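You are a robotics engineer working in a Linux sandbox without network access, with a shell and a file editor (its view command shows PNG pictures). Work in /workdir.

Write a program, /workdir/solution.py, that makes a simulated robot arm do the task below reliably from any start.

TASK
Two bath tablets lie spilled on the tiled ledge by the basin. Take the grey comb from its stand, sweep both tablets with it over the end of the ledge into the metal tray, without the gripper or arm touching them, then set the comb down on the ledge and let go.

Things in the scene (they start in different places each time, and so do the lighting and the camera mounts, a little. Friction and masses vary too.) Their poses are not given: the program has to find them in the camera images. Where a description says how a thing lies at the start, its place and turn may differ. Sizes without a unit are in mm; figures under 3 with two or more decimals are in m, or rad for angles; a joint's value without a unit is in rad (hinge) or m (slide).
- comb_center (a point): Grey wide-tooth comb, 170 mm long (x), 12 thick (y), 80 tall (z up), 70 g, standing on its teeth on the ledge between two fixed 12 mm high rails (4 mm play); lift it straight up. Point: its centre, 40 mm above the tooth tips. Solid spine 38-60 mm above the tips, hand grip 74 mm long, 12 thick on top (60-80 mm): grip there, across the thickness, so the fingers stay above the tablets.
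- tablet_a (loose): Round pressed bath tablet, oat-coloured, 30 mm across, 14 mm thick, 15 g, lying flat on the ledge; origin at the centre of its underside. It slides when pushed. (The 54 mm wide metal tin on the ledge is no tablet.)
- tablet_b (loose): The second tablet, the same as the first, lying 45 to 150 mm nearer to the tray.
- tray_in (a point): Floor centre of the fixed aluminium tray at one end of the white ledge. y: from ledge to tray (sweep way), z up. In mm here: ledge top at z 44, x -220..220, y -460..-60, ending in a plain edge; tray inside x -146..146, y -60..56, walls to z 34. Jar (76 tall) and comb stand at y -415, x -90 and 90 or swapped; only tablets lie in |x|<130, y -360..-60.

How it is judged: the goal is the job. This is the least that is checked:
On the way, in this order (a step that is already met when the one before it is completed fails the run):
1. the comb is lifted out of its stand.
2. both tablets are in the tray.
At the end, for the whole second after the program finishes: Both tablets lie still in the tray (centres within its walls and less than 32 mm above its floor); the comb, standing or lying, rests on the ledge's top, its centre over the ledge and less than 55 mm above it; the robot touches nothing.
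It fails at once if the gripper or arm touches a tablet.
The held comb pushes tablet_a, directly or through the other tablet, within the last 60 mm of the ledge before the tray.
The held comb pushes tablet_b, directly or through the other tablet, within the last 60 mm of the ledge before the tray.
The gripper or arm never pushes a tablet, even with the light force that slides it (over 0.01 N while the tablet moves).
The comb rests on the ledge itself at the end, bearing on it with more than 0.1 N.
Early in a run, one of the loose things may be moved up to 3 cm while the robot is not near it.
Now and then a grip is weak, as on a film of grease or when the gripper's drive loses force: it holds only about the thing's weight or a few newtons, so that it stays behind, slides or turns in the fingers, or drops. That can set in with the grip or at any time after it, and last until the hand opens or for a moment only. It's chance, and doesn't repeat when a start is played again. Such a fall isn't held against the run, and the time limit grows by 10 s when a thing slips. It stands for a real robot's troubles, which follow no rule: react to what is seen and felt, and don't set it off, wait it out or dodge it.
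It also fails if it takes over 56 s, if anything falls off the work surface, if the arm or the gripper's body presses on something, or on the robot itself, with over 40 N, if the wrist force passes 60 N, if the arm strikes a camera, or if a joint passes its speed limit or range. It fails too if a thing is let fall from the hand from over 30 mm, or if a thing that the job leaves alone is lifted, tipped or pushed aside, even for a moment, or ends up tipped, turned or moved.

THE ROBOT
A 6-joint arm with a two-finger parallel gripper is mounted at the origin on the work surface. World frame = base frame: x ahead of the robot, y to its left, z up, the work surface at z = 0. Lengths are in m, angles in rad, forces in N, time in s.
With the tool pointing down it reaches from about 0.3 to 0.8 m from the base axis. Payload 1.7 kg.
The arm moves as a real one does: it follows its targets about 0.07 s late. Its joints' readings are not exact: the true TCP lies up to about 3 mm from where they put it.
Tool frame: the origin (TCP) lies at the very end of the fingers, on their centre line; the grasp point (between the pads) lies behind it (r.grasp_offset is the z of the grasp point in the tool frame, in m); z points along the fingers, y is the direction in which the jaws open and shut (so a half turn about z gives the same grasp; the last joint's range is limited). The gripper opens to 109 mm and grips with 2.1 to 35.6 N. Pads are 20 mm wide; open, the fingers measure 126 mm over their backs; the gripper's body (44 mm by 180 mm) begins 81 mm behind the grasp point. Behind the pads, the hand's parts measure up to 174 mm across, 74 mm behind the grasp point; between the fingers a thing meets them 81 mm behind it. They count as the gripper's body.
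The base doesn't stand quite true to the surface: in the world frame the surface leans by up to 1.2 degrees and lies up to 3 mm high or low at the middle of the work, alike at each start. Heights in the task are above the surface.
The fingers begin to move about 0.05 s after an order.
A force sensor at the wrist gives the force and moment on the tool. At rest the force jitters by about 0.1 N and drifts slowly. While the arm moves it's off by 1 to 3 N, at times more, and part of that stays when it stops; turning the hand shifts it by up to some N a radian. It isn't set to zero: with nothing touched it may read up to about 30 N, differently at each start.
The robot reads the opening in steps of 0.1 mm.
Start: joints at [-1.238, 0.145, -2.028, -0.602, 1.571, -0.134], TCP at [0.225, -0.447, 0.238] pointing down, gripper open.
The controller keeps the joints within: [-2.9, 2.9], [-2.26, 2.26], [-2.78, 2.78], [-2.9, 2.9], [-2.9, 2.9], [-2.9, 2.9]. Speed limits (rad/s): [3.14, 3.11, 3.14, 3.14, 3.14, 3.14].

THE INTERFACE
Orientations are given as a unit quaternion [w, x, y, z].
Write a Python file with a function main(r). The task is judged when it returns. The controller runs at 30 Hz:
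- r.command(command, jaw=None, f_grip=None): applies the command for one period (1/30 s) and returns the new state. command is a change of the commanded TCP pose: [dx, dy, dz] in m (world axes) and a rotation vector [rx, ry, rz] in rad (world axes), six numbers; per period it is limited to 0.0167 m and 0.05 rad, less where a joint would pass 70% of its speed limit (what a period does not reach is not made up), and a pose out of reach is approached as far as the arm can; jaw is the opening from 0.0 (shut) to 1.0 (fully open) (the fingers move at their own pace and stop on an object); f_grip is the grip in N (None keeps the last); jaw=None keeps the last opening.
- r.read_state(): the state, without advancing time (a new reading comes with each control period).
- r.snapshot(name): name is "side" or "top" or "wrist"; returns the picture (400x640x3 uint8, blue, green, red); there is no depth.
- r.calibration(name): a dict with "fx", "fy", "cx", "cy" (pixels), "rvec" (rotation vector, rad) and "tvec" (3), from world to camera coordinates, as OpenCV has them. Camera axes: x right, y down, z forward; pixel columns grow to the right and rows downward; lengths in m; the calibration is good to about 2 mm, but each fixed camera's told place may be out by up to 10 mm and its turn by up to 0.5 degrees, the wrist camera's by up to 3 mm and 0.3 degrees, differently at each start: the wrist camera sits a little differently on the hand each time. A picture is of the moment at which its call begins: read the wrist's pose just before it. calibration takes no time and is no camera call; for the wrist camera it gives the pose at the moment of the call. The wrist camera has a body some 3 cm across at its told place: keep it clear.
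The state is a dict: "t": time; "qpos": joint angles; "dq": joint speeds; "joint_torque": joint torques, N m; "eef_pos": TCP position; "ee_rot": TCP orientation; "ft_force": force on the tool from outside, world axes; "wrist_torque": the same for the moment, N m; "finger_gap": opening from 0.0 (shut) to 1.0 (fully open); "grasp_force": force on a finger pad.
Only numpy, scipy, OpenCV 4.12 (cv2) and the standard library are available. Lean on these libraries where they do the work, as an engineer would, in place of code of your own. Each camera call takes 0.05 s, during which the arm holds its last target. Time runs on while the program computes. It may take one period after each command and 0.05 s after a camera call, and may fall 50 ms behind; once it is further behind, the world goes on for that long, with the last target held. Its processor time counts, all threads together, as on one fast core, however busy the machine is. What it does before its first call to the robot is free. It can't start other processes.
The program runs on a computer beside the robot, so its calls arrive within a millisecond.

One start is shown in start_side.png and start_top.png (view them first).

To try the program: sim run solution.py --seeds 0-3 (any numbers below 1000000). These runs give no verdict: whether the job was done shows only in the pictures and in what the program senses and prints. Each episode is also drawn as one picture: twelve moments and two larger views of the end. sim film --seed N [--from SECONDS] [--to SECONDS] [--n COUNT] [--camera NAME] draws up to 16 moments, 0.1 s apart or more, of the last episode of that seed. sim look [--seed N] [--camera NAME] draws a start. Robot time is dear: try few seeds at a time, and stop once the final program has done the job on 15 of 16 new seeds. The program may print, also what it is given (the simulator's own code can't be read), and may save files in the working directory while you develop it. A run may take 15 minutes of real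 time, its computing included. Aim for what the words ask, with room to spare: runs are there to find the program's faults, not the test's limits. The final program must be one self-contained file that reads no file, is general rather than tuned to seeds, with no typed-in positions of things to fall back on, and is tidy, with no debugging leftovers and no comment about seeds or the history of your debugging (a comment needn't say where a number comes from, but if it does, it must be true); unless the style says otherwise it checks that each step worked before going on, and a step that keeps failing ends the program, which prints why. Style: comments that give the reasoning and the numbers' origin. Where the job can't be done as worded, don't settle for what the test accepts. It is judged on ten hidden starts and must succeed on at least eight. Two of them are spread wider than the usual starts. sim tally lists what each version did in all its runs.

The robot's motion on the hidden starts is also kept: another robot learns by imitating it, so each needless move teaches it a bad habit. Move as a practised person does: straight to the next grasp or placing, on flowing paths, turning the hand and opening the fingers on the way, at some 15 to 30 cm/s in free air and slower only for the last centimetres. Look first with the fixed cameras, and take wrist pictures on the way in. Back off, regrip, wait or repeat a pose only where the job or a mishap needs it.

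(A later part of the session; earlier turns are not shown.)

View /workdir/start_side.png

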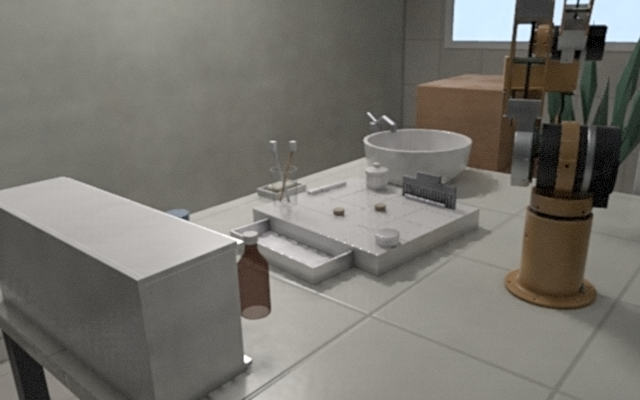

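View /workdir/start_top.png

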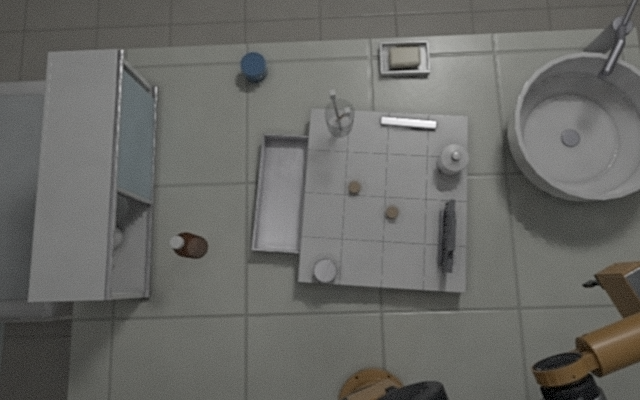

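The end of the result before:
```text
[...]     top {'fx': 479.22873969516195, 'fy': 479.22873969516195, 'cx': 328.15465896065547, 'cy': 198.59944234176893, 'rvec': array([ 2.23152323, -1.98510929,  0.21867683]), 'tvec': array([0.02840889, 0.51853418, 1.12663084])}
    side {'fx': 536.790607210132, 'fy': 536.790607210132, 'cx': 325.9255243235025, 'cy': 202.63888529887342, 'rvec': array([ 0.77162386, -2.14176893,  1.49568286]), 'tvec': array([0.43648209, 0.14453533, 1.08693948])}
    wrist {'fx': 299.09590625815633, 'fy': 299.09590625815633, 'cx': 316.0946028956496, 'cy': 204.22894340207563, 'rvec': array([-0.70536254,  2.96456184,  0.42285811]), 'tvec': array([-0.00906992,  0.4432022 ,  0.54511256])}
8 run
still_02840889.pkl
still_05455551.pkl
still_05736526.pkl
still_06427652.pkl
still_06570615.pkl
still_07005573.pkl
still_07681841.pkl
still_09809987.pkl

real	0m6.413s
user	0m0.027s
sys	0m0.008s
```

```bash
cd /workdir; i=0; for t in 06570615 05736526 09809987 05455551 07681841 06427652 07005573 02840889; do mv data/still_$t.pkl data/s$i.pkl; i=$((i+1)); done
cat > a1.py <<'E'
import pickle,numpy as np,cv2
from scipy.spatial.transform import Rotation as Rot
np.set_printoptions(precision=4,suppress=True)
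out=[]
for i in range(8):
    d=pickle.load(open(f'data/s{i}.pkl','rb'))
    if i==0:
        s=d['s'];R=Rot.from_quat(s['ee_rot'],scalar_first=True).as_matrix();print(R)
        for n in('top','side','wrist'):
            c=d[n][0];Rc=cv2.Rodrigues(c['rvec'])[0];p=-Rc.T@c['tvec'];print(n,p)
        print(R.T@(p-s['eef_pos']));print(R.T@Rc.T)
        print((d['top'][1].astype(float)-d['top2']).std()/1.414)
    c,im=d['top']
    X,Y=np.meshgrid(np.arange(.85,.2,-.00135),np.arange(.3,-.35,-.00135),indexing='ij')
    P=np.stack([X,Y,X*0+.044],-1)@cv2.Rodrigues(c['rvec'])[0].T+c['tvec']
    u=(P[...,0]/P[...,2]*c['fx']+c['cx']).astype('f4');v=(P[...,1]/P[...,2]*c['fy']+c['cy']).astype('f4')
    out.append(cv2.convertScaleAbs(cv2.remap(im,u,v,cv2.INTER_CUBIC),alpha=1.5))
cv2.imwrite('m1.png',np.vstack([np.hstack(out[:4]),np.hstack(out[4:])]))
E
python3 a1.py
```

View /workdir/m1.png

```text
[[ 0.45   -0.893  -0.0006]
 [-0.893  -0.45    0.0019]
 [-0.002  -0.0003 -1.    ]]
top [0.2912 0.0743 1.2204]
side [-0.3006  1.0214  0.5152]
wrist [ 0.252  -0.5201  0.3995]
[ 0.078  0.009 -0.162]
[[ 0.0003 -0.9607 -0.2776]
 [ 1.      0.0003  0.0001]
 [ 0.     -0.2776  0.9607]]
3.0498647187721435
```

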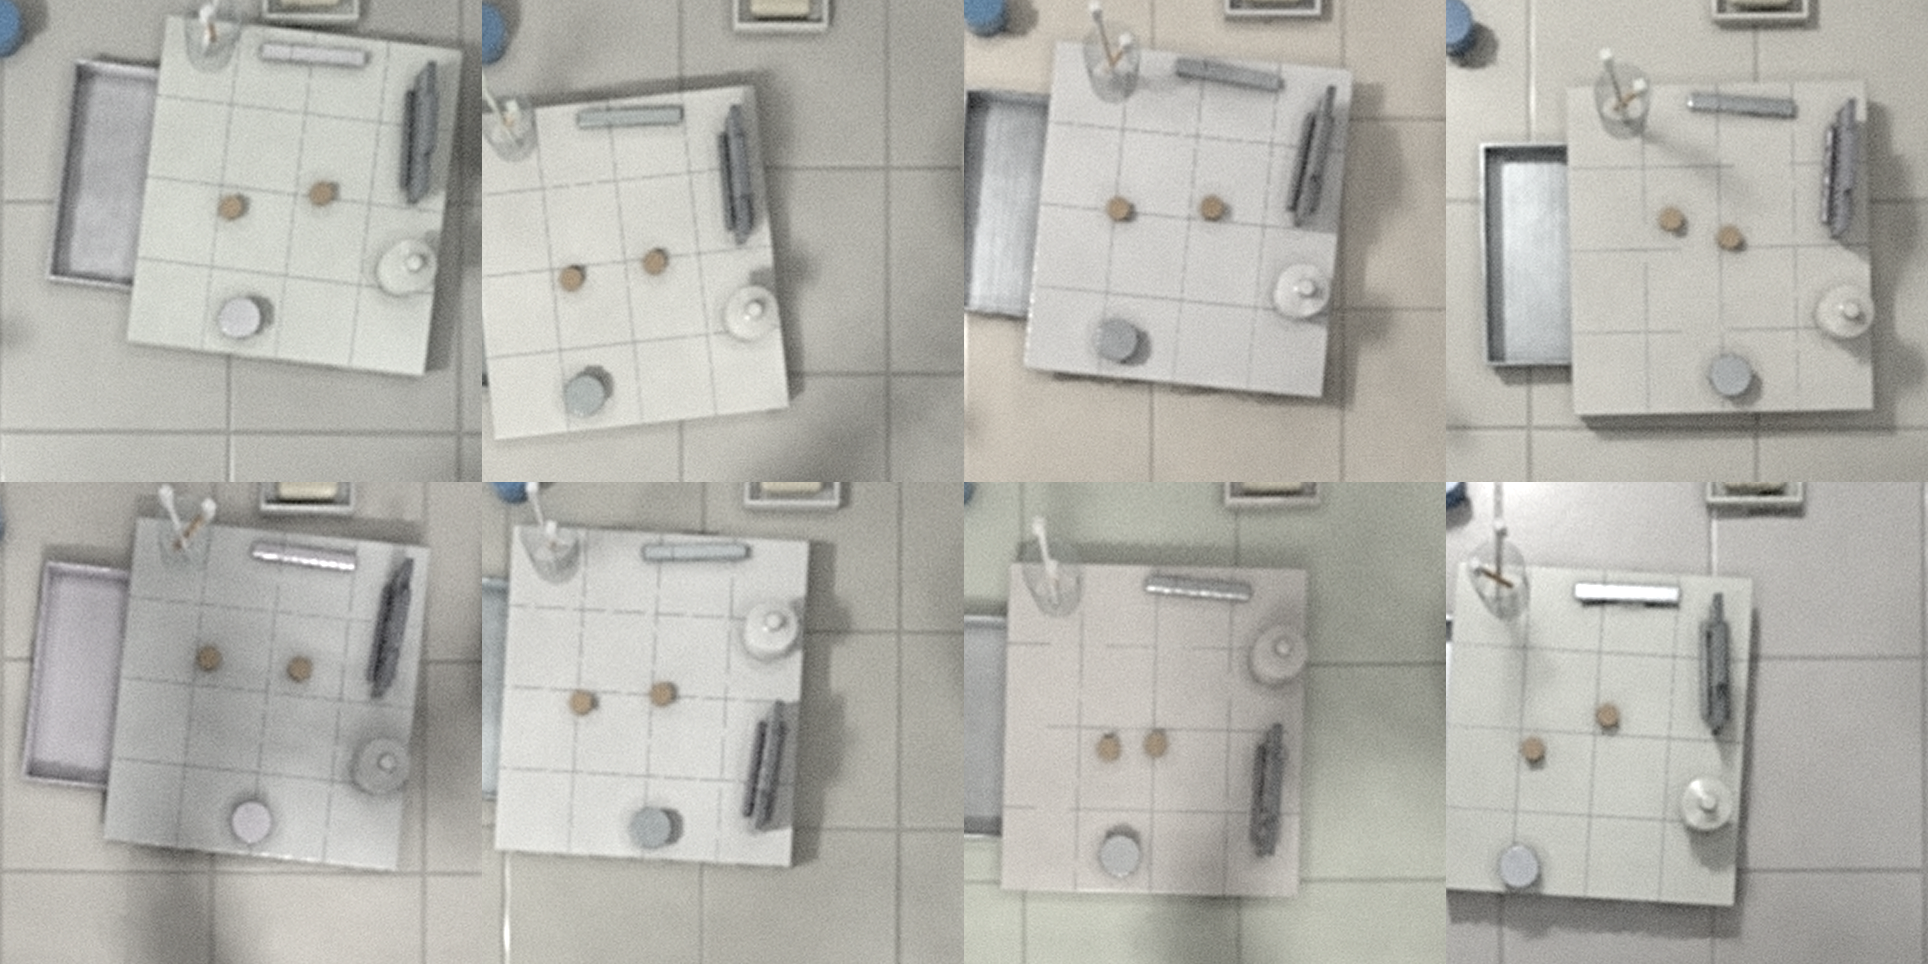

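```bash
cd /workdir; cat > vis.py <<'E'
import numpy as np, cv2
from scipy.spatial.transform import Rotation as Rot
from scipy.optimize import least_squares
cv2.setNumThreads(1)
LEDGE_Z=0.044
class View:
    def __init__(s,cal,img):
        s.img=img; s.R=cv2.Rodrigues(np.asarray(cal['rvec'],float))[0]; s.t=np.asarray(cal['tvec'],float)
        s.f=np.array([cal['fx'],cal['fy']]); s.c=np.array([cal['cx'],cal['cy']])
        s.log=np.log(cv2.cvtColor(img,cv2.COLOR_BGR2GRAY).astype('f4')+8)
    @property
    def eye(s): return -s.R.T@s.t
    def project(s,P):
        Q=P@s.R.T+s.t
        return Q[...,:2]/Q[...,2:]*s.f+s.c
    def hit(s,uv,z):
        d=np.append((np.asarray(uv)-s.c)/s.f,1)@s.R
        return s.eye+d*(z-s.eye[2])/d[2]
    def plan(s,img,origin,yaw,size,res):
        c,n=np.cos(yaw),np.sin(yaw)
        K=np.array([[s.f[0],0,s.c[0]],[0,s.f[1],s.c[1]],[0,0,1]])
        H=K@np.column_stack([s.R@[c*res,n*res,0],s.R@[-n*res,c*res,0],s.R@origin+s.t])
        return cv2.warpPerspective(img,H,size,flags=cv2.INTER_LINEAR|cv2.WARP_INVERSE_MAP,borderMode=cv2.BORDER_REPLICATE)
def rz(a): return Rot.from_euler('z',a).as_matrix()
def ledge_score(v,mid,yaw,res,reach):
    # lines: (along, at, centre, length, weight)
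    nx=int((0.24+reach)/res); ny=int((0.34+reach)/res); k=int(reach/res)
    o=mid-rz(yaw)@[nx*res,ny*res,0]
    g=v.plan(v.soft,o,yaw,(2*nx+1,2*ny+1),res)
    gx=np.clip(cv2.Sobel(g,-1,1,0,scale=1/8/res),-15,15); gy=np.clip(cv2.Sobel(g,-1,0,1,scale=1/8/res),-15,15)
    n=int(0.1/res)|1
    ex=np.abs(cv2.blur(gx,(1,n))); ey=np.abs(cv2.blur(gy,(n,1)))
    def at(e,x,y):
        i,j=ny+round(y/res),nx+round(x/res)
        return e[i-k:i+k+1,j-k:j+k+1]
    S=sum(at(ex,x,y) for x in(-.22,.22) for y in(-.15,-.05,.05,.15))+sum(at(ey,x,y) for y in(-.2,.2) for x in(-.165,-.055,.055,.165))
    S=S+sum(at(ex,x,.26) for x in (-.148,.148))+sum(at(ey,x,.316) for x in(-.1,0,.1))
    _,best,_,(j,i)=cv2.minMaxLoc(S)
    return best/21,mid+rz(yaw)@[(j-k)*res,(i-k)*res,0],yaw
def find_ledge(v,mid):
    v.soft=cv2.GaussianBlur(v.log,(0,0),1.0)
    c=[ledge_score(v,mid,a,.005,.22) for a in np.radians(np.arange(-44,45,2))]
    s,mid,yaw=max(c,key=lambda t:t[0])
    print(np.round([x[0] for x in c],0).astype(int))
    v.soft=v.log
    s,mid,yaw=max([ledge_score(v,mid,yaw+a,.002,.01) for a in np.radians(np.arange(-1.5,1.6,.3))],key=lambda t:t[0])
    return s,mid,yaw
def find_tablets(v):
    f=cv2.GaussianBlur(v.img,(0,0),1).astype('f4')+4
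    warm=(f[...,2]-f[...,0])/(f[...,2]+f[...,0])
    m=(warm>0.12).astype('u1')
    out=[]
    for c in cv2.findContours(m,cv2.RETR_EXTERNAL,cv2.CHAIN_APPROX_NONE)[0]:
        if len(c)<12: continue
        P=np.array([v.hit(p,LEDGE_Z+.012) for p in c[:,0]])[:,:2].astype('f4')
        (x,y),(a,b),_=cv2.minAreaRect(P*1000)
        if 18<min(a,b) and max(a,b)<45: out.append((x/1e3,y/1e3,a,b,warm[tuple(c[:,0].mean(0).astype(int)[::-1])]))
    return np.array(out),warm
E
cat > a2.py <<'E'
from vis import *
import pickle,time
np.set_printoptions(precision=4,suppress=True,linewidth=200)
out=[];W=[]
for i in range(8):
    d=pickle.load(open(f'data/s{i}.pkl','rb'))
    v=View(*d['top']);t=time.process_time()
    T,w=find_tablets(v);print(T);W.append(cv2.convertScaleAbs(w+.1,alpha=600)[:,100:580])
    s,mid,yaw=find_ledge(v,v.hit(v.c,LEDGE_Z)); print(s,mid,np.degrees(yaw),time.process_time()-t)
    print('  tablets',((np.c_[T[:,:2],T[:,0]*0]-mid)@rz(yaw))[:,:2]-[0,.26])
    im=cv2.convertScaleAbs(v.plan(v.img,mid-rz(yaw)@[.24,.22,0],yaw,(480,560),.001),alpha=1.5)
    cv2.rectangle(im,(20,20),(460,420),(0,0,255));cv2.rectangle(im,(94,420),(386,536),(0,0,255));out.append(im)
cv2.imwrite('m1.png',np.vstack([np.hstack(out[:4]),np.hstack(out[4:])]))
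cv2.imwrite('m2.png',np.vstack([np.hstack(W[:4]),np.hstack(W[4:])]))
E
python3 a2.py
```

View /workdir/m1.png

View /workdir/m2.png

```text
[]
[ 3  3  3  3  3  3  3  3  4  4  4  4  5  5  5  6  8 10 14 14 10  8  7  6  6  5  4  4  4  4  3  4  4  4  3  4  4  4  4  3  3  3  3  3  3]
14.759656633649554 [ 0.5875 -0.0972  0.044 ] -7.1 0.0934956119999999
Traceback (most recent call last):
  File "/workdir/a2.py", line 10, in <module>
    print('  tablets',((np.c_[T[:,:2],T[:,0]*0]-mid)@rz(yaw))[:,:2]-[0,.26])
                              ~^^^^^^
IndexError: too many indices for array: array is 1-dimensional, but 2 were indexed
```

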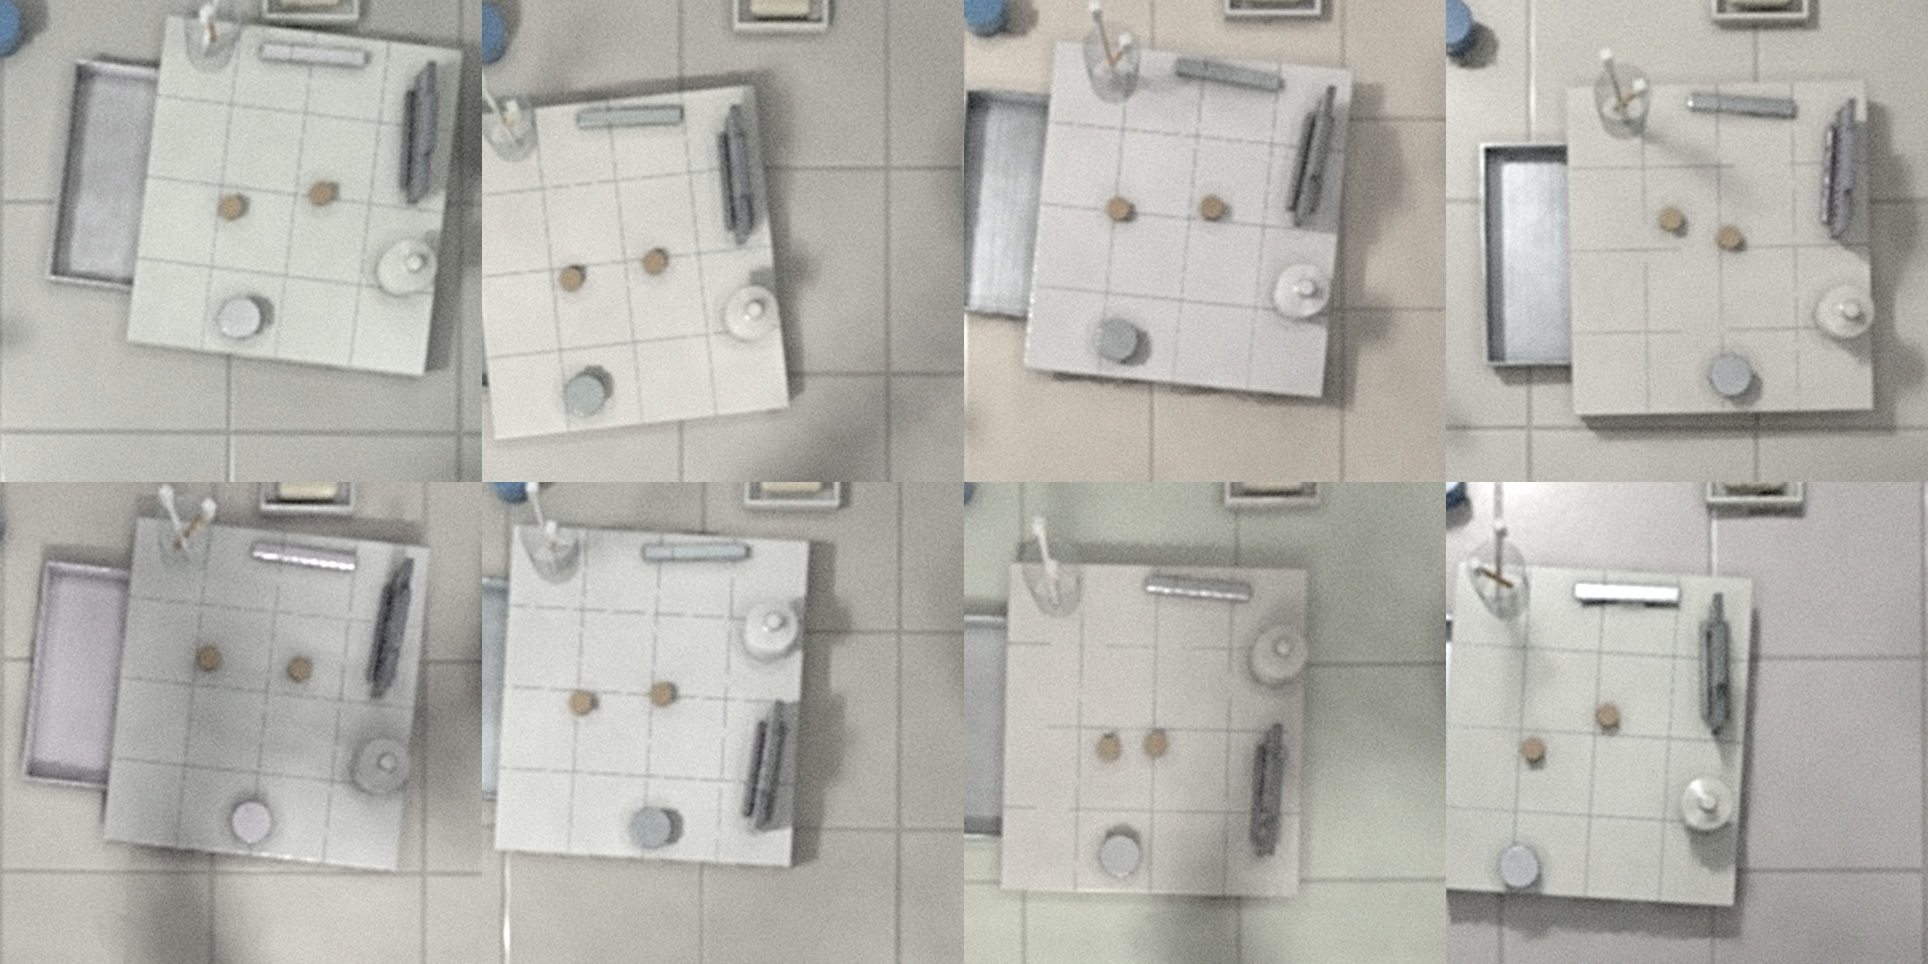

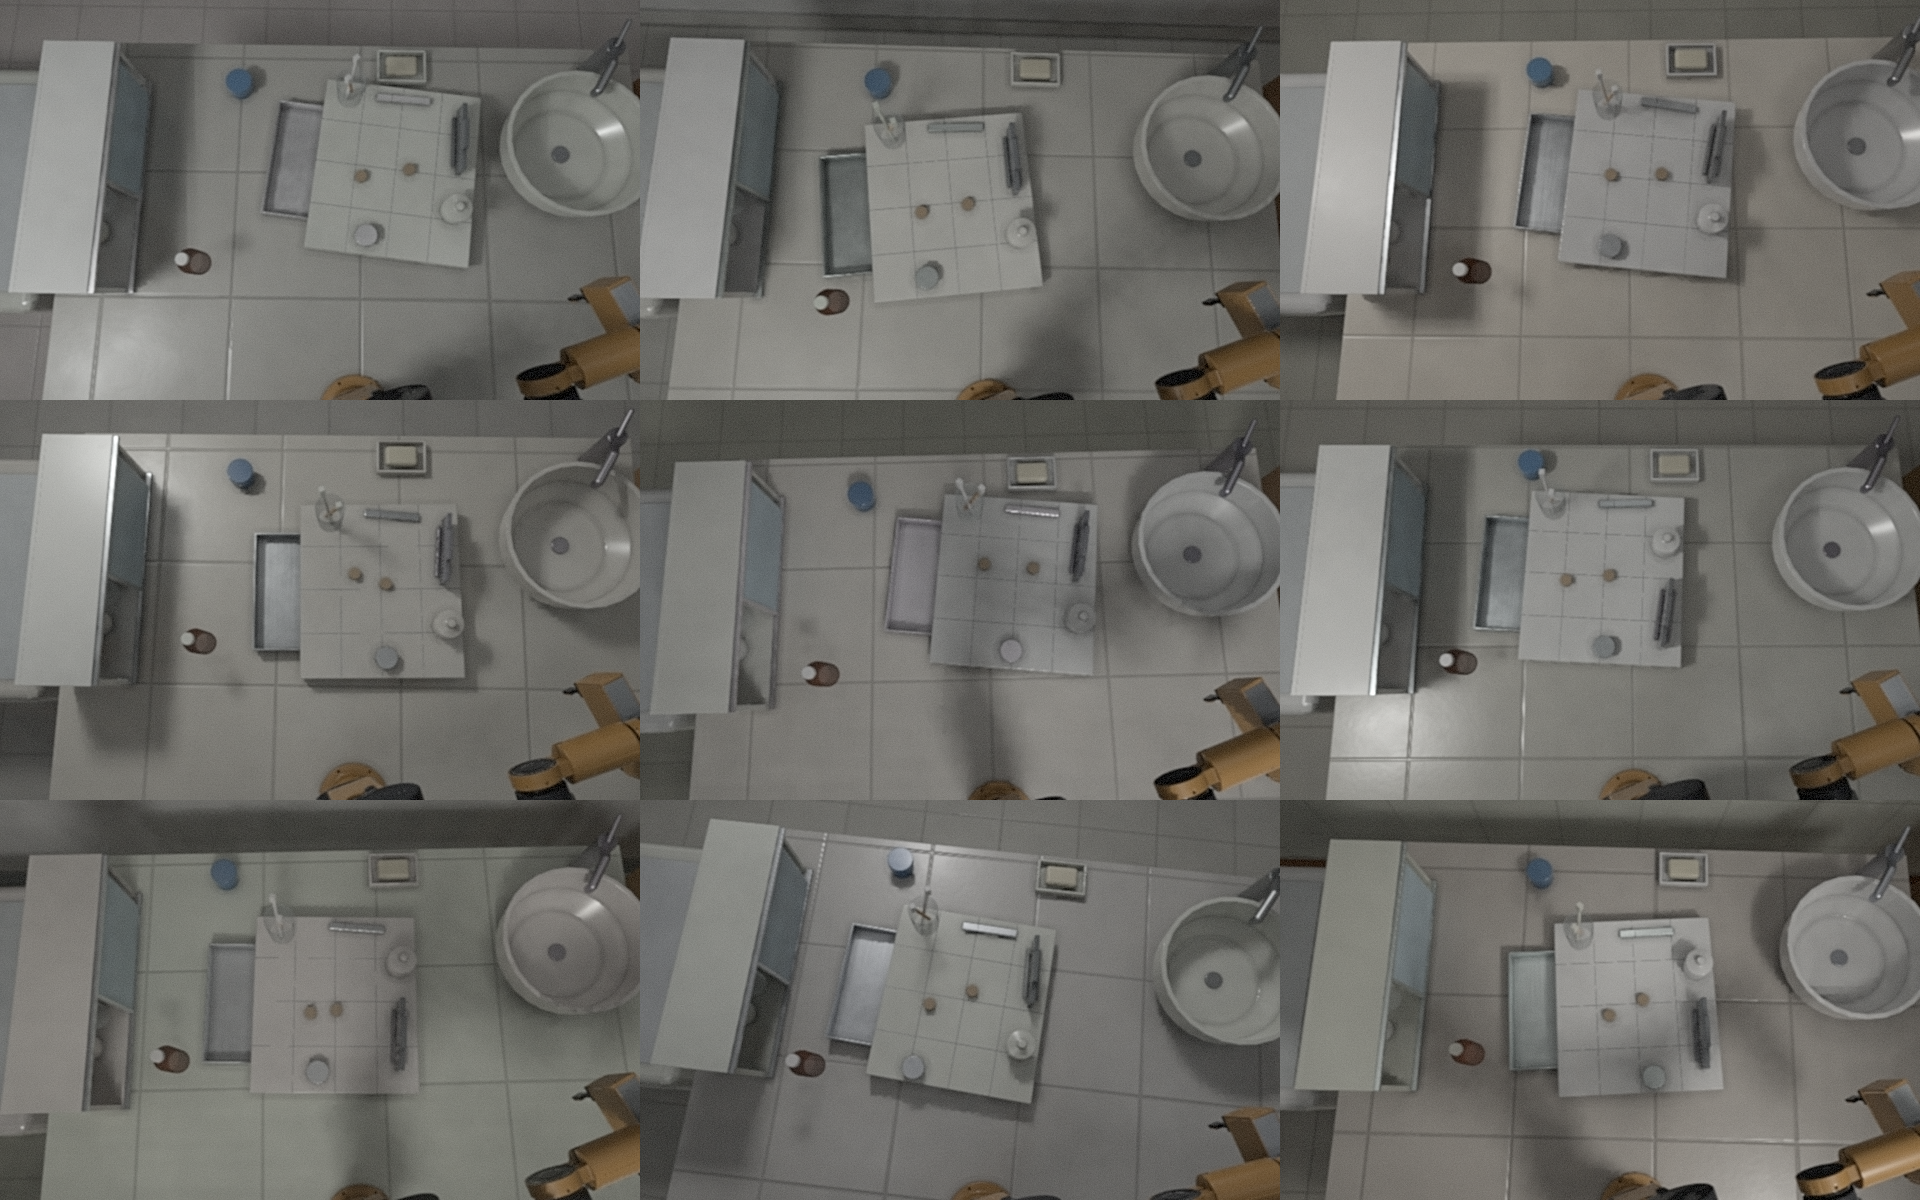

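```bash
cd /workdir; python3 -c "
from vis import *
import pickle
np.set_printoptions(precision=2,suppress=True,linewidth=200)
d=pickle.load(open('data/s0.pkl','rb'));v=View(*d['top']);T,w=find_tablets(v)
print(v.img[176,350:372]);print(w[168:185,352:371])"
```

```text
[[134 139 137]
 [137 142 141]
 [131 137 136]
 [115 122 122]
 [ 93 100 103]
 [ 91 100 105]
 [ 87  98 105]
 [ 84  97 107]
 [ 84  98 109]
 [ 86 101 112]
 [ 89 104 116]
 [ 88 104 116]
 [ 91 106 118]
 [ 91 106 116]
 [ 84  98 108]
 [ 94 106 114]
 [ 84  94  99]
 [ 76  84  87]
 [ 78  85  86]
 [ 90  95  94]
 [101 106 105]
 [125 130 128]]
[[0.01 0.01 0.01 0.02 0.02 0.02 0.02 0.02 0.03 0.03 0.02 0.02 0.02 0.02 0.02 0.01 0.02 0.01 0.01]
 [0.01 0.01 0.02 0.02 0.02 0.03 0.03 0.04 0.04 0.04 0.04 0.04 0.04 0.03 0.03 0.02 0.02 0.02 0.01]
 [0.01 0.02 0.02 0.03 0.03 0.04 0.05 0.05 0.06 0.06 0.06 0.06 0.06 0.05 0.04 0.03 0.02 0.02 0.01]
 [0.01 0.02 0.02 0.03 0.04 0.06 0.07 0.08 0.08 0.09 0.09 0.08 0.07 0.07 0.05 0.04 0.02 0.02 0.02]
 [0.02 0.02 0.03 0.04 0.06 0.08 0.09 0.1  0.1  0.11 0.1  0.1  0.09 0.08 0.07 0.05 0.03 0.02 0.02]
 [0.02 0.02 0.03 0.05 0.07 0.09 0.1  0.11 0.12 0.12 0.12 0.11 0.1  0.09 0.07 0.06 0.04 0.02 0.02]
 [0.02 0.03 0.04 0.06 0.08 0.1  0.11 0.12 0.12 0.12 0.12 0.12 0.1  0.09 0.08 0.06 0.04 0.03 0.01]
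 [0.02 0.03 0.04 0.06 0.09 0.1  0.11 0.13 0.13 0.13 0.12 0.12 0.11 0.1  0.08 0.07 0.04 0.03 0.02]
 [0.02 0.03 0.05 0.07 0.09 0.11 0.12 0.13 0.13 0.13 0.12 0.12 0.11 0.1  0.08 0.06 0.04 0.03 0.02]
 [0.02 0.03 0.05 0.07 0.08 0.1  0.12 0.12 0.12 0.12 0.12 0.12 0.1  0.1  0.08 0.06 0.04 0.02 0.02]
 [0.02 0.03 0.04 0.06 0.08 0.09 0.11 0.12 0.12 0.12 0.12 0.11 0.1  0.09 0.08 0.05 0.04 0.02 0.02]
 [0.02 0.02 0.04 0.05 0.07 0.09 0.1  0.1  0.11 0.11 0.11 0.1  0.09 0.08 0.06 0.05 0.03 0.02 0.02]
 [0.02 0.02 0.03 0.04 0.05 0.07 0.09 0.09 0.1  0.1  0.09 0.09 0.07 0.06 0.04 0.03 0.02 0.02 0.01]
 [0.02 0.02 0.02 0.03 0.04 0.06 0.06 0.07 0.08 0.08 0.07 0.06 0.05 0.04 0.04 0.03 0.02 0.02 0.01]
 [0.01 0.02 0.02 0.02 0.03 0.04 0.04 0.05 0.06 0.06 0.05 0.05 0.03 0.03 0.02 0.02 0.02 0.01 0.01]
 [0.01 0.02 0.02 0.02 0.02 0.03 0.03 0.03 0.03 0.03 0.03 0.03 0.02 0.02 0.02 0.01 0.01 0.01 0.01]
 [0.01 0.02 0.02 0.01 0.02 0.02 0.02 0.03 0.03 0.02 0.02 0.02 0.02 0.02 0.01 0.01 0.01 0.01 0.01]]
```

```bash
cd /workdir; cat >> vis.py <<'E'
def find_tablets(v,mid,yaw):
    res=.002; o=mid+rz(yaw)@[-.16,-.2,.012]
    f=v.plan(v.img,o,yaw,(161,265),res).astype('f4')+4
    warm=(f[...,2]-f[...,0])/(f[...,2]+f[...,0])
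    rr=np.hypot(*np.mgrid[-14:15,-14:15])*res
    a=(rr<.013)*1.;b=((rr>.02)&(rr<.028))*1.
    S=cv2.filter2D(warm,-1,a/a.sum()-b/b.sum());S0=S.copy()
    out=[]
    for k in range(3):
        _,m,_,p=cv2.minMaxLoc(S);cv2.circle(S,p,12,0,-1);out.append((p[0]*res-.16,p[1]*res-.46,m))
    return np.array(out),S0
E
sed -i '/T,w=find/d; s/    print(.  tablets.*/    T,w=find_tablets(v,mid,yaw);print(T.ravel());W.append(cv2.convertScaleAbs(w+.1,alpha=1000))/' a2.py; python3 a2.py
```

View /workdir/m1.png

```text
[ 3  3  3  3  3  3  3  3  4  4  4  4  5  5  5  6  8 10 14 14 10  8  7  6  6  5  4  4  4  4  3  4  4  4  3  4  4  4  4  3  3  3  3  3  3]
14.759656633649554 [ 0.5875 -0.0972  0.044 ] -7.1 0.08688933099999985
[-0.03   -0.178   0.0919  0.002  -0.294   0.0904 -0.006   0.068   0.012 ]
[ 3  3  3  3  4  4  4  4  4  4  4  4  4  4  4  4  4  5  6  6  6  6  7  9 11 14 12  9  8  6  5  5  4  5  4  4  4  4  4  4  3  4  4  3  3]
14.690237862723214 [0.4974 0.108  0.044 ] 6.300000000000001 0.07956039100000001
[-0.018  -0.186   0.0958 -0.008  -0.3     0.0934  0.16   -0.026   0.0194]
[ 4  4  4  4  4  4  4  4  4  4  5  5  6  6  6  6  7  8 10 12 11  9  7  7  6  5  5  5  4  4  4  4  4  4  4  3  3  3  3  3  3  3  3  3  3]
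13.063791910807291 [ 0.5554 -0.0029  0.044 ] -6.000000000000001 0.07813232299999995
[ 0.014  -0.288   0.1072  0.     -0.166   0.1036  0.07    0.068   0.0293]
[ 3  3  3  3  3  3  3  3  3  4  4  4  4  4  5  5  5  5  6  7  8  9 11 11  8  7  6  6  5  5  5  4  4  4  4  4  4  4  3  3  3  3  3  3  3]
12.998828706287203 [ 0.5159 -0.0691  0.044 ] 1.7000000000000002 0.07851766599999999
[ 0.038  -0.194   0.0841  0.01   -0.272   0.084   0.16    0.004   0.0231]
[ 3  3  3  3  3  3  3  3  3  3  3  4  4  5  5  6  7  8 10 13 10  8  7  6  6  5  5  4  4  4  3  3  3  3  3  3  3  3  3  3  3  3  3  3  3]
14.179279145740328 [ 0.566  -0.0588  0.044 ] -6.000000000000001 0.07777024399999988
[ 0.034  -0.178   0.0982  0.034  -0.3     0.0902 -0.012   0.068   0.0168]
[ 4  3  3  3  3  3  3  3  3  4  4  4  5  5  5  5  6  6  7 10 13 13  9  7  7  6  5  5  4  4  4  4  4  3  4  4  3  3  3  3  3  3  3  3  4]
14.491718110584078 [0.562  0.0708 0.044 ] -2.8 0.0798259349999999
[-0.016  -0.166   0.098   0.     -0.272   0.0972  0.012   0.068   0.0281]
[ 3  3  3  3  3  3  3  3  3  3  3  3  4  4  4  4  5  6  7  7  9 12 10  7  6  5  4  4  4  4  4  3  3  3  3  3  3  3  3  3  3  3  3  3  3]
13.303883870442709 [0.5152 0.0455 0.044 ] -1.3999999999999997 0.07815715999999995
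[-0.022  -0.264   0.0768 -0.028  -0.202   0.0764  0.082   0.068   0.0164]
[ 3  3  3  3  3  3  3  4  4  4  4  4  4  4  5  5  6  7  8  9 11 11  8  8  7  6  5  5  5  5  5  4  4  4  4  4  4  3  4  3  4  3  3  3  4]
13.443318684895834 [0.5113 0.0969 0.044 ] -3.3999999999999995 0.07877329900000007
[ 0.02   -0.274   0.0888 -0.03   -0.176   0.0865 -0.086   0.068   0.0231]
```

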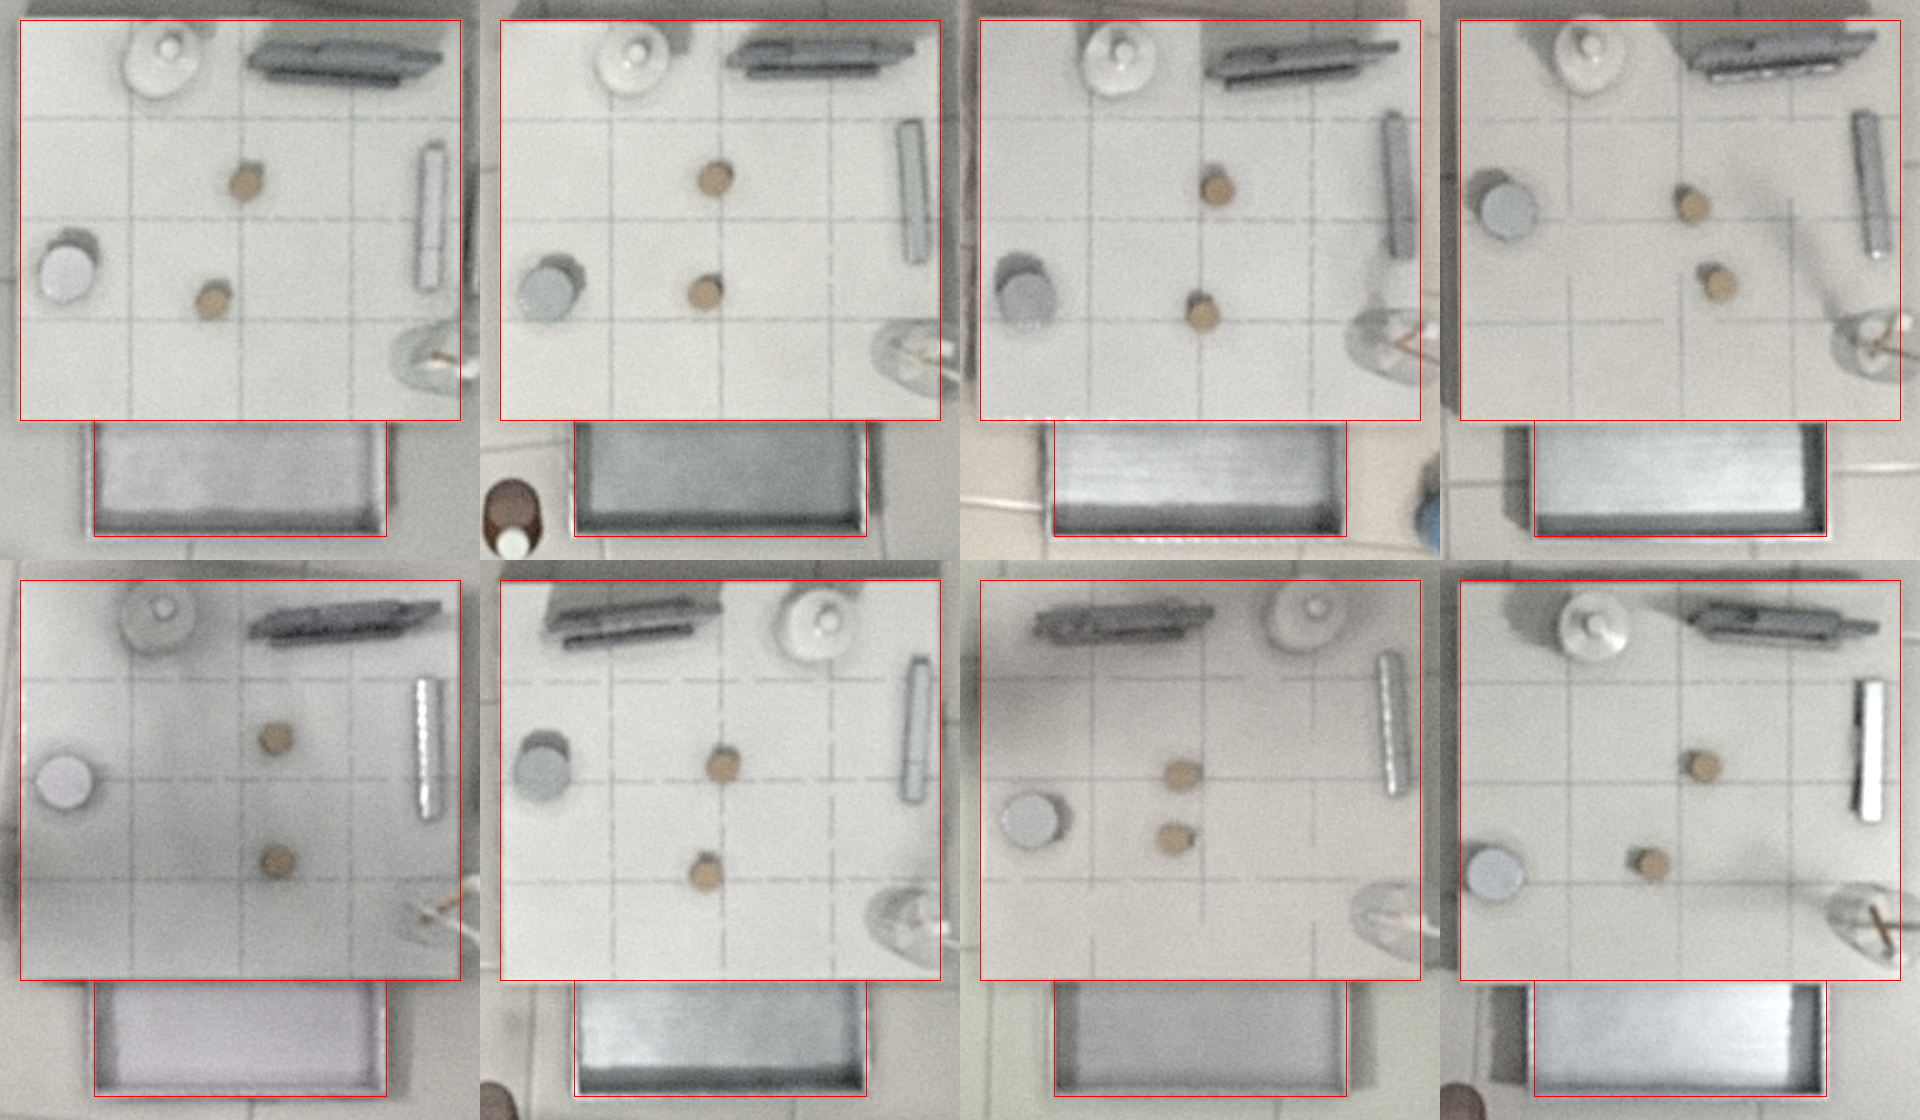

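```bash
cd /workdir; (sed '/print(np.round/d' vis.py; cat <<'E'
import pickle
def main(r):
    print('grasp_offset',r.grasp_offset)
    v=View(r.calibration('top'),r.snapshot('top'))
    _,mid,yaw=find_ledge(v,v.hit(v.c,LEDGE_Z))
    L=lambda x,y,z: mid+rz(yaw)@[x,y+.26,z]
    dark=lambda x: np.percentile(v.plan(v.log,L(x-.06,-.44,.02),yaw,(60,25),.002),25)
    sx=min((-.09,.09),key=dark)
    s=r.read_state(); G={'p':s['eef_pos'].copy(),'R':Rot.from_quat(s['ee_rot'],scalar_first=True)}
    log=[];pics=[]
    Rg=Rot.from_euler('z',yaw)*Rot.from_euler('x',np.pi)
    def cmd(p,R,jaw=None):
        s=r.command(np.r_[p-G['p'],(R*G['R'].inv()).as_rotvec()],jaw=jaw);G['p']=p.copy();G['R']=R;log.append((p.copy(),s));return s
    def go(p,T,jaw=None):
        p0,R0=G['p'],G['R'];n=int(T*30)
        for i in range(1,n+1):
            u=.5-.5*np.cos(np.pi*i/n);cmd(p0+(p-p0)*u,Rot.from_rotvec((Rg*R0.inv()).as_rotvec()*u)*R0,jaw)
    def pic():
        s=r.read_state();pics.append((s,r.calibration('wrist'),r.snapshot('wrist')))
    go(L(sx,-.415,.17),2.5,.45);pic();go(G['p'],.4);pic();print(G['p']-r.read_state()['eef_pos'])
    go(L(sx,-.415,.13),.5);go(G['p'],.3);pic()
    go(L(sx,-.415,.10),.5);go(G['p'],.3);pic()
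    go(L(sx,-.33,.11),.7,0)
    for x,y in((.1,-.34),(.09,-.09),(-.1,-.09),(-.1,-.34)):
        go(L(x,y,.05),1.3);pic();go(L(x,y,.012),.5);go(G['p'],.3)
        f0=r.read_state()['ft_force'][2];tr=[]
        for i in range(90):
            s=cmd(G['p']-[0,0,.0003],Rg);tr.append((G['p'][2]*1e3,s['eef_pos'][2]*1e3,s['ft_force'][2]-f0))
            if s['ft_force'][2]-f0>7:break
        print(np.round(s['eef_pos'],4),np.round(tr[-7:],1).tolist())
        go(L(x,y,.05),.4)
    pickle.dump((mid,yaw,log,pics),open('/workdir/data/e_%d.pkl'%(mid[0]*1000),'wb'))
E
) > explore.py; sim run explore.py --seeds 0-1;  sim run explore.py --seeds 6; ls data
```

```text
seed 0: ran (20.02 s)
  peaks (forces smoothed over 0.04 s; joint_speed as a share of its limit): {'wrist_N': 20.1, 'joint_speed': 0.28}
  printed:
    grasp_offset -0.0115
    [-0.00036905 -0.00028085 -0.00077649]
    [ 0.6775 -0.1896  0.0518] [[50.9, 55.5, 0.2], [50.6, 54.9, 0.1], [50.3, 54.2, 0.3], [50.0, 53.5, -0.0], [49.7, 52.7, 0.0], [49.4, 52.1, 0.2], [49.1, 51.8, 7.2]]
    [0.6983 0.0599 0.0506] [[50.3, 54.2, -0.1], [50.0, 53.5, -0.3], [49.7, 52.7, -0.1], [49.4, 52.1, 0.2], [49.1, 51.5, 0.2], [48.8, 50.9, -0.1], [48.5, 50.6, 9.4]]
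    [0.5095 0.0835 0.0505] [[50.6, 52.2, -0.1], [50.3, 51.9, -0.1], [50.0, 51.5, 0.1], [49.7, 51.2, -0.1], [49.4, 50.9, -0.0], [49.1, 50.6, 4.6], [48.8, 50.5, 20.7]]
    [ 0.4786 -0.165   0.0518] [[51.8, 54.7, 0.3], [51.5, 54.1, 0.2], [51.2, 53.5, 0.0], [50.9, 53.0, 0.3], [50.6, 52.5, 0.2], [50.3, 52.1, 0.2], [50.0, 51.8, 12.3]]
seed 1: ran (20.25 s)
  peaks (forces smoothed over 0.04 s; joint_speed as a share of its limit): {'wrist_N': 19.52, 'joint_speed': 0.3}
  printed:
    grasp_offset -0.0115
    [-0.00018469  0.00012027 -0.00137934]
    [0.6059 0.039  0.0507] [[50.6, 53.4, -0.1], [50.3, 52.8, -0.2], [50.0, 52.2, -0.1], [49.7, 51.7, 0.3], [49.4, 51.3, 0.1], [49.1, 50.9, 0.3], [48.8, 50.7, 10.5]]
    [0.5685 0.2864 0.0498] [[49.7, 51.9, -0.2], [49.4, 51.4, -0.4], [49.1, 51.0, -0.2], [48.8, 50.6, -0.2], [48.5, 50.2, -0.4], [48.2, 49.9, 1.9], [47.9, 49.8, 17.2]]
    [0.3795 0.2656 0.0501] [[50.3, 51.9, 0.0], [50.0, 51.5, 0.1], [49.7, 51.2, 0.0], [49.4, 50.9, 0.1], [49.1, 50.5, -0.1], [48.8, 50.2, -0.3], [48.5, 50.1, 12.3]]
    [0.407  0.0168 0.0508] [[50.9, 52.6, 0.2], [50.6, 52.2, 0.2], [50.3, 51.8, 0.1], [50.0, 51.5, 0.2], [49.7, 51.2, 0.2], [49.4, 50.9, 6.0], [49.1, 50.8, 19.1]]
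seed 0 drawn, picture: /workdir/pics/film_10_0.png
seed 1 drawn, picture: /workdir/pics/film_10_1.png
2 run
seed 6: ran (20.15 s)
  peaks (forces smoothed over 0.04 s; joint_speed as a share of its limit): {'wrist_N': 19.32, 'joint_speed': 0.29}
  printed:
    grasp_offset -0.0115
    [-0.00015369  0.00027513 -0.00098697]
    [ 0.6136 -0.0374  0.051 ] [[50.9, 54.2, 0.3], [50.6, 53.6, 0.2], [50.3, 52.9, 0.0], [50.0, 52.3, 0.0], [49.7, 51.8, -0.1], [49.4, 51.3, 0.4], [49.1, 51.0, 10.0]]
    [0.6097 0.2129 0.05  ] [[50.0, 52.6, 0.0], [49.7, 52.0, 0.1], [49.4, 51.5, -0.1], [49.1, 51.0, -0.1], [48.8, 50.6, 0.1], [48.5, 50.2, 0.2], [48.2, 50.0, 8.1]]
    [0.4196 0.2176 0.0501] [[50.3, 51.9, 0.1], [50.0, 51.5, 0.3], [49.7, 51.2, 0.4], [49.4, 50.9, 0.3], [49.1, 50.6, 0.2], [48.8, 50.2, 0.1], [48.5, 50.1, 17.2]]
    [ 0.4135 -0.0325  0.0511] [[51.2, 53.0, -0.0], [50.9, 52.6, 0.1], [50.6, 52.2, 0.0], [50.3, 51.9, 0.4], [50.0, 51.5, 0.1], [49.7, 51.2, 0.3], [49.4, 51.1, 17.8]]
seed 6 drawn, picture: /workdir/pics/film_11_6.png
1 run
e_497.pkl
e_515.pkl
e_587.pkl
s0.pkl
s1.pkl
s2.pkl
s3.pkl
s4.pkl
s5.pkl
s6.pkl
s7.pkl
```

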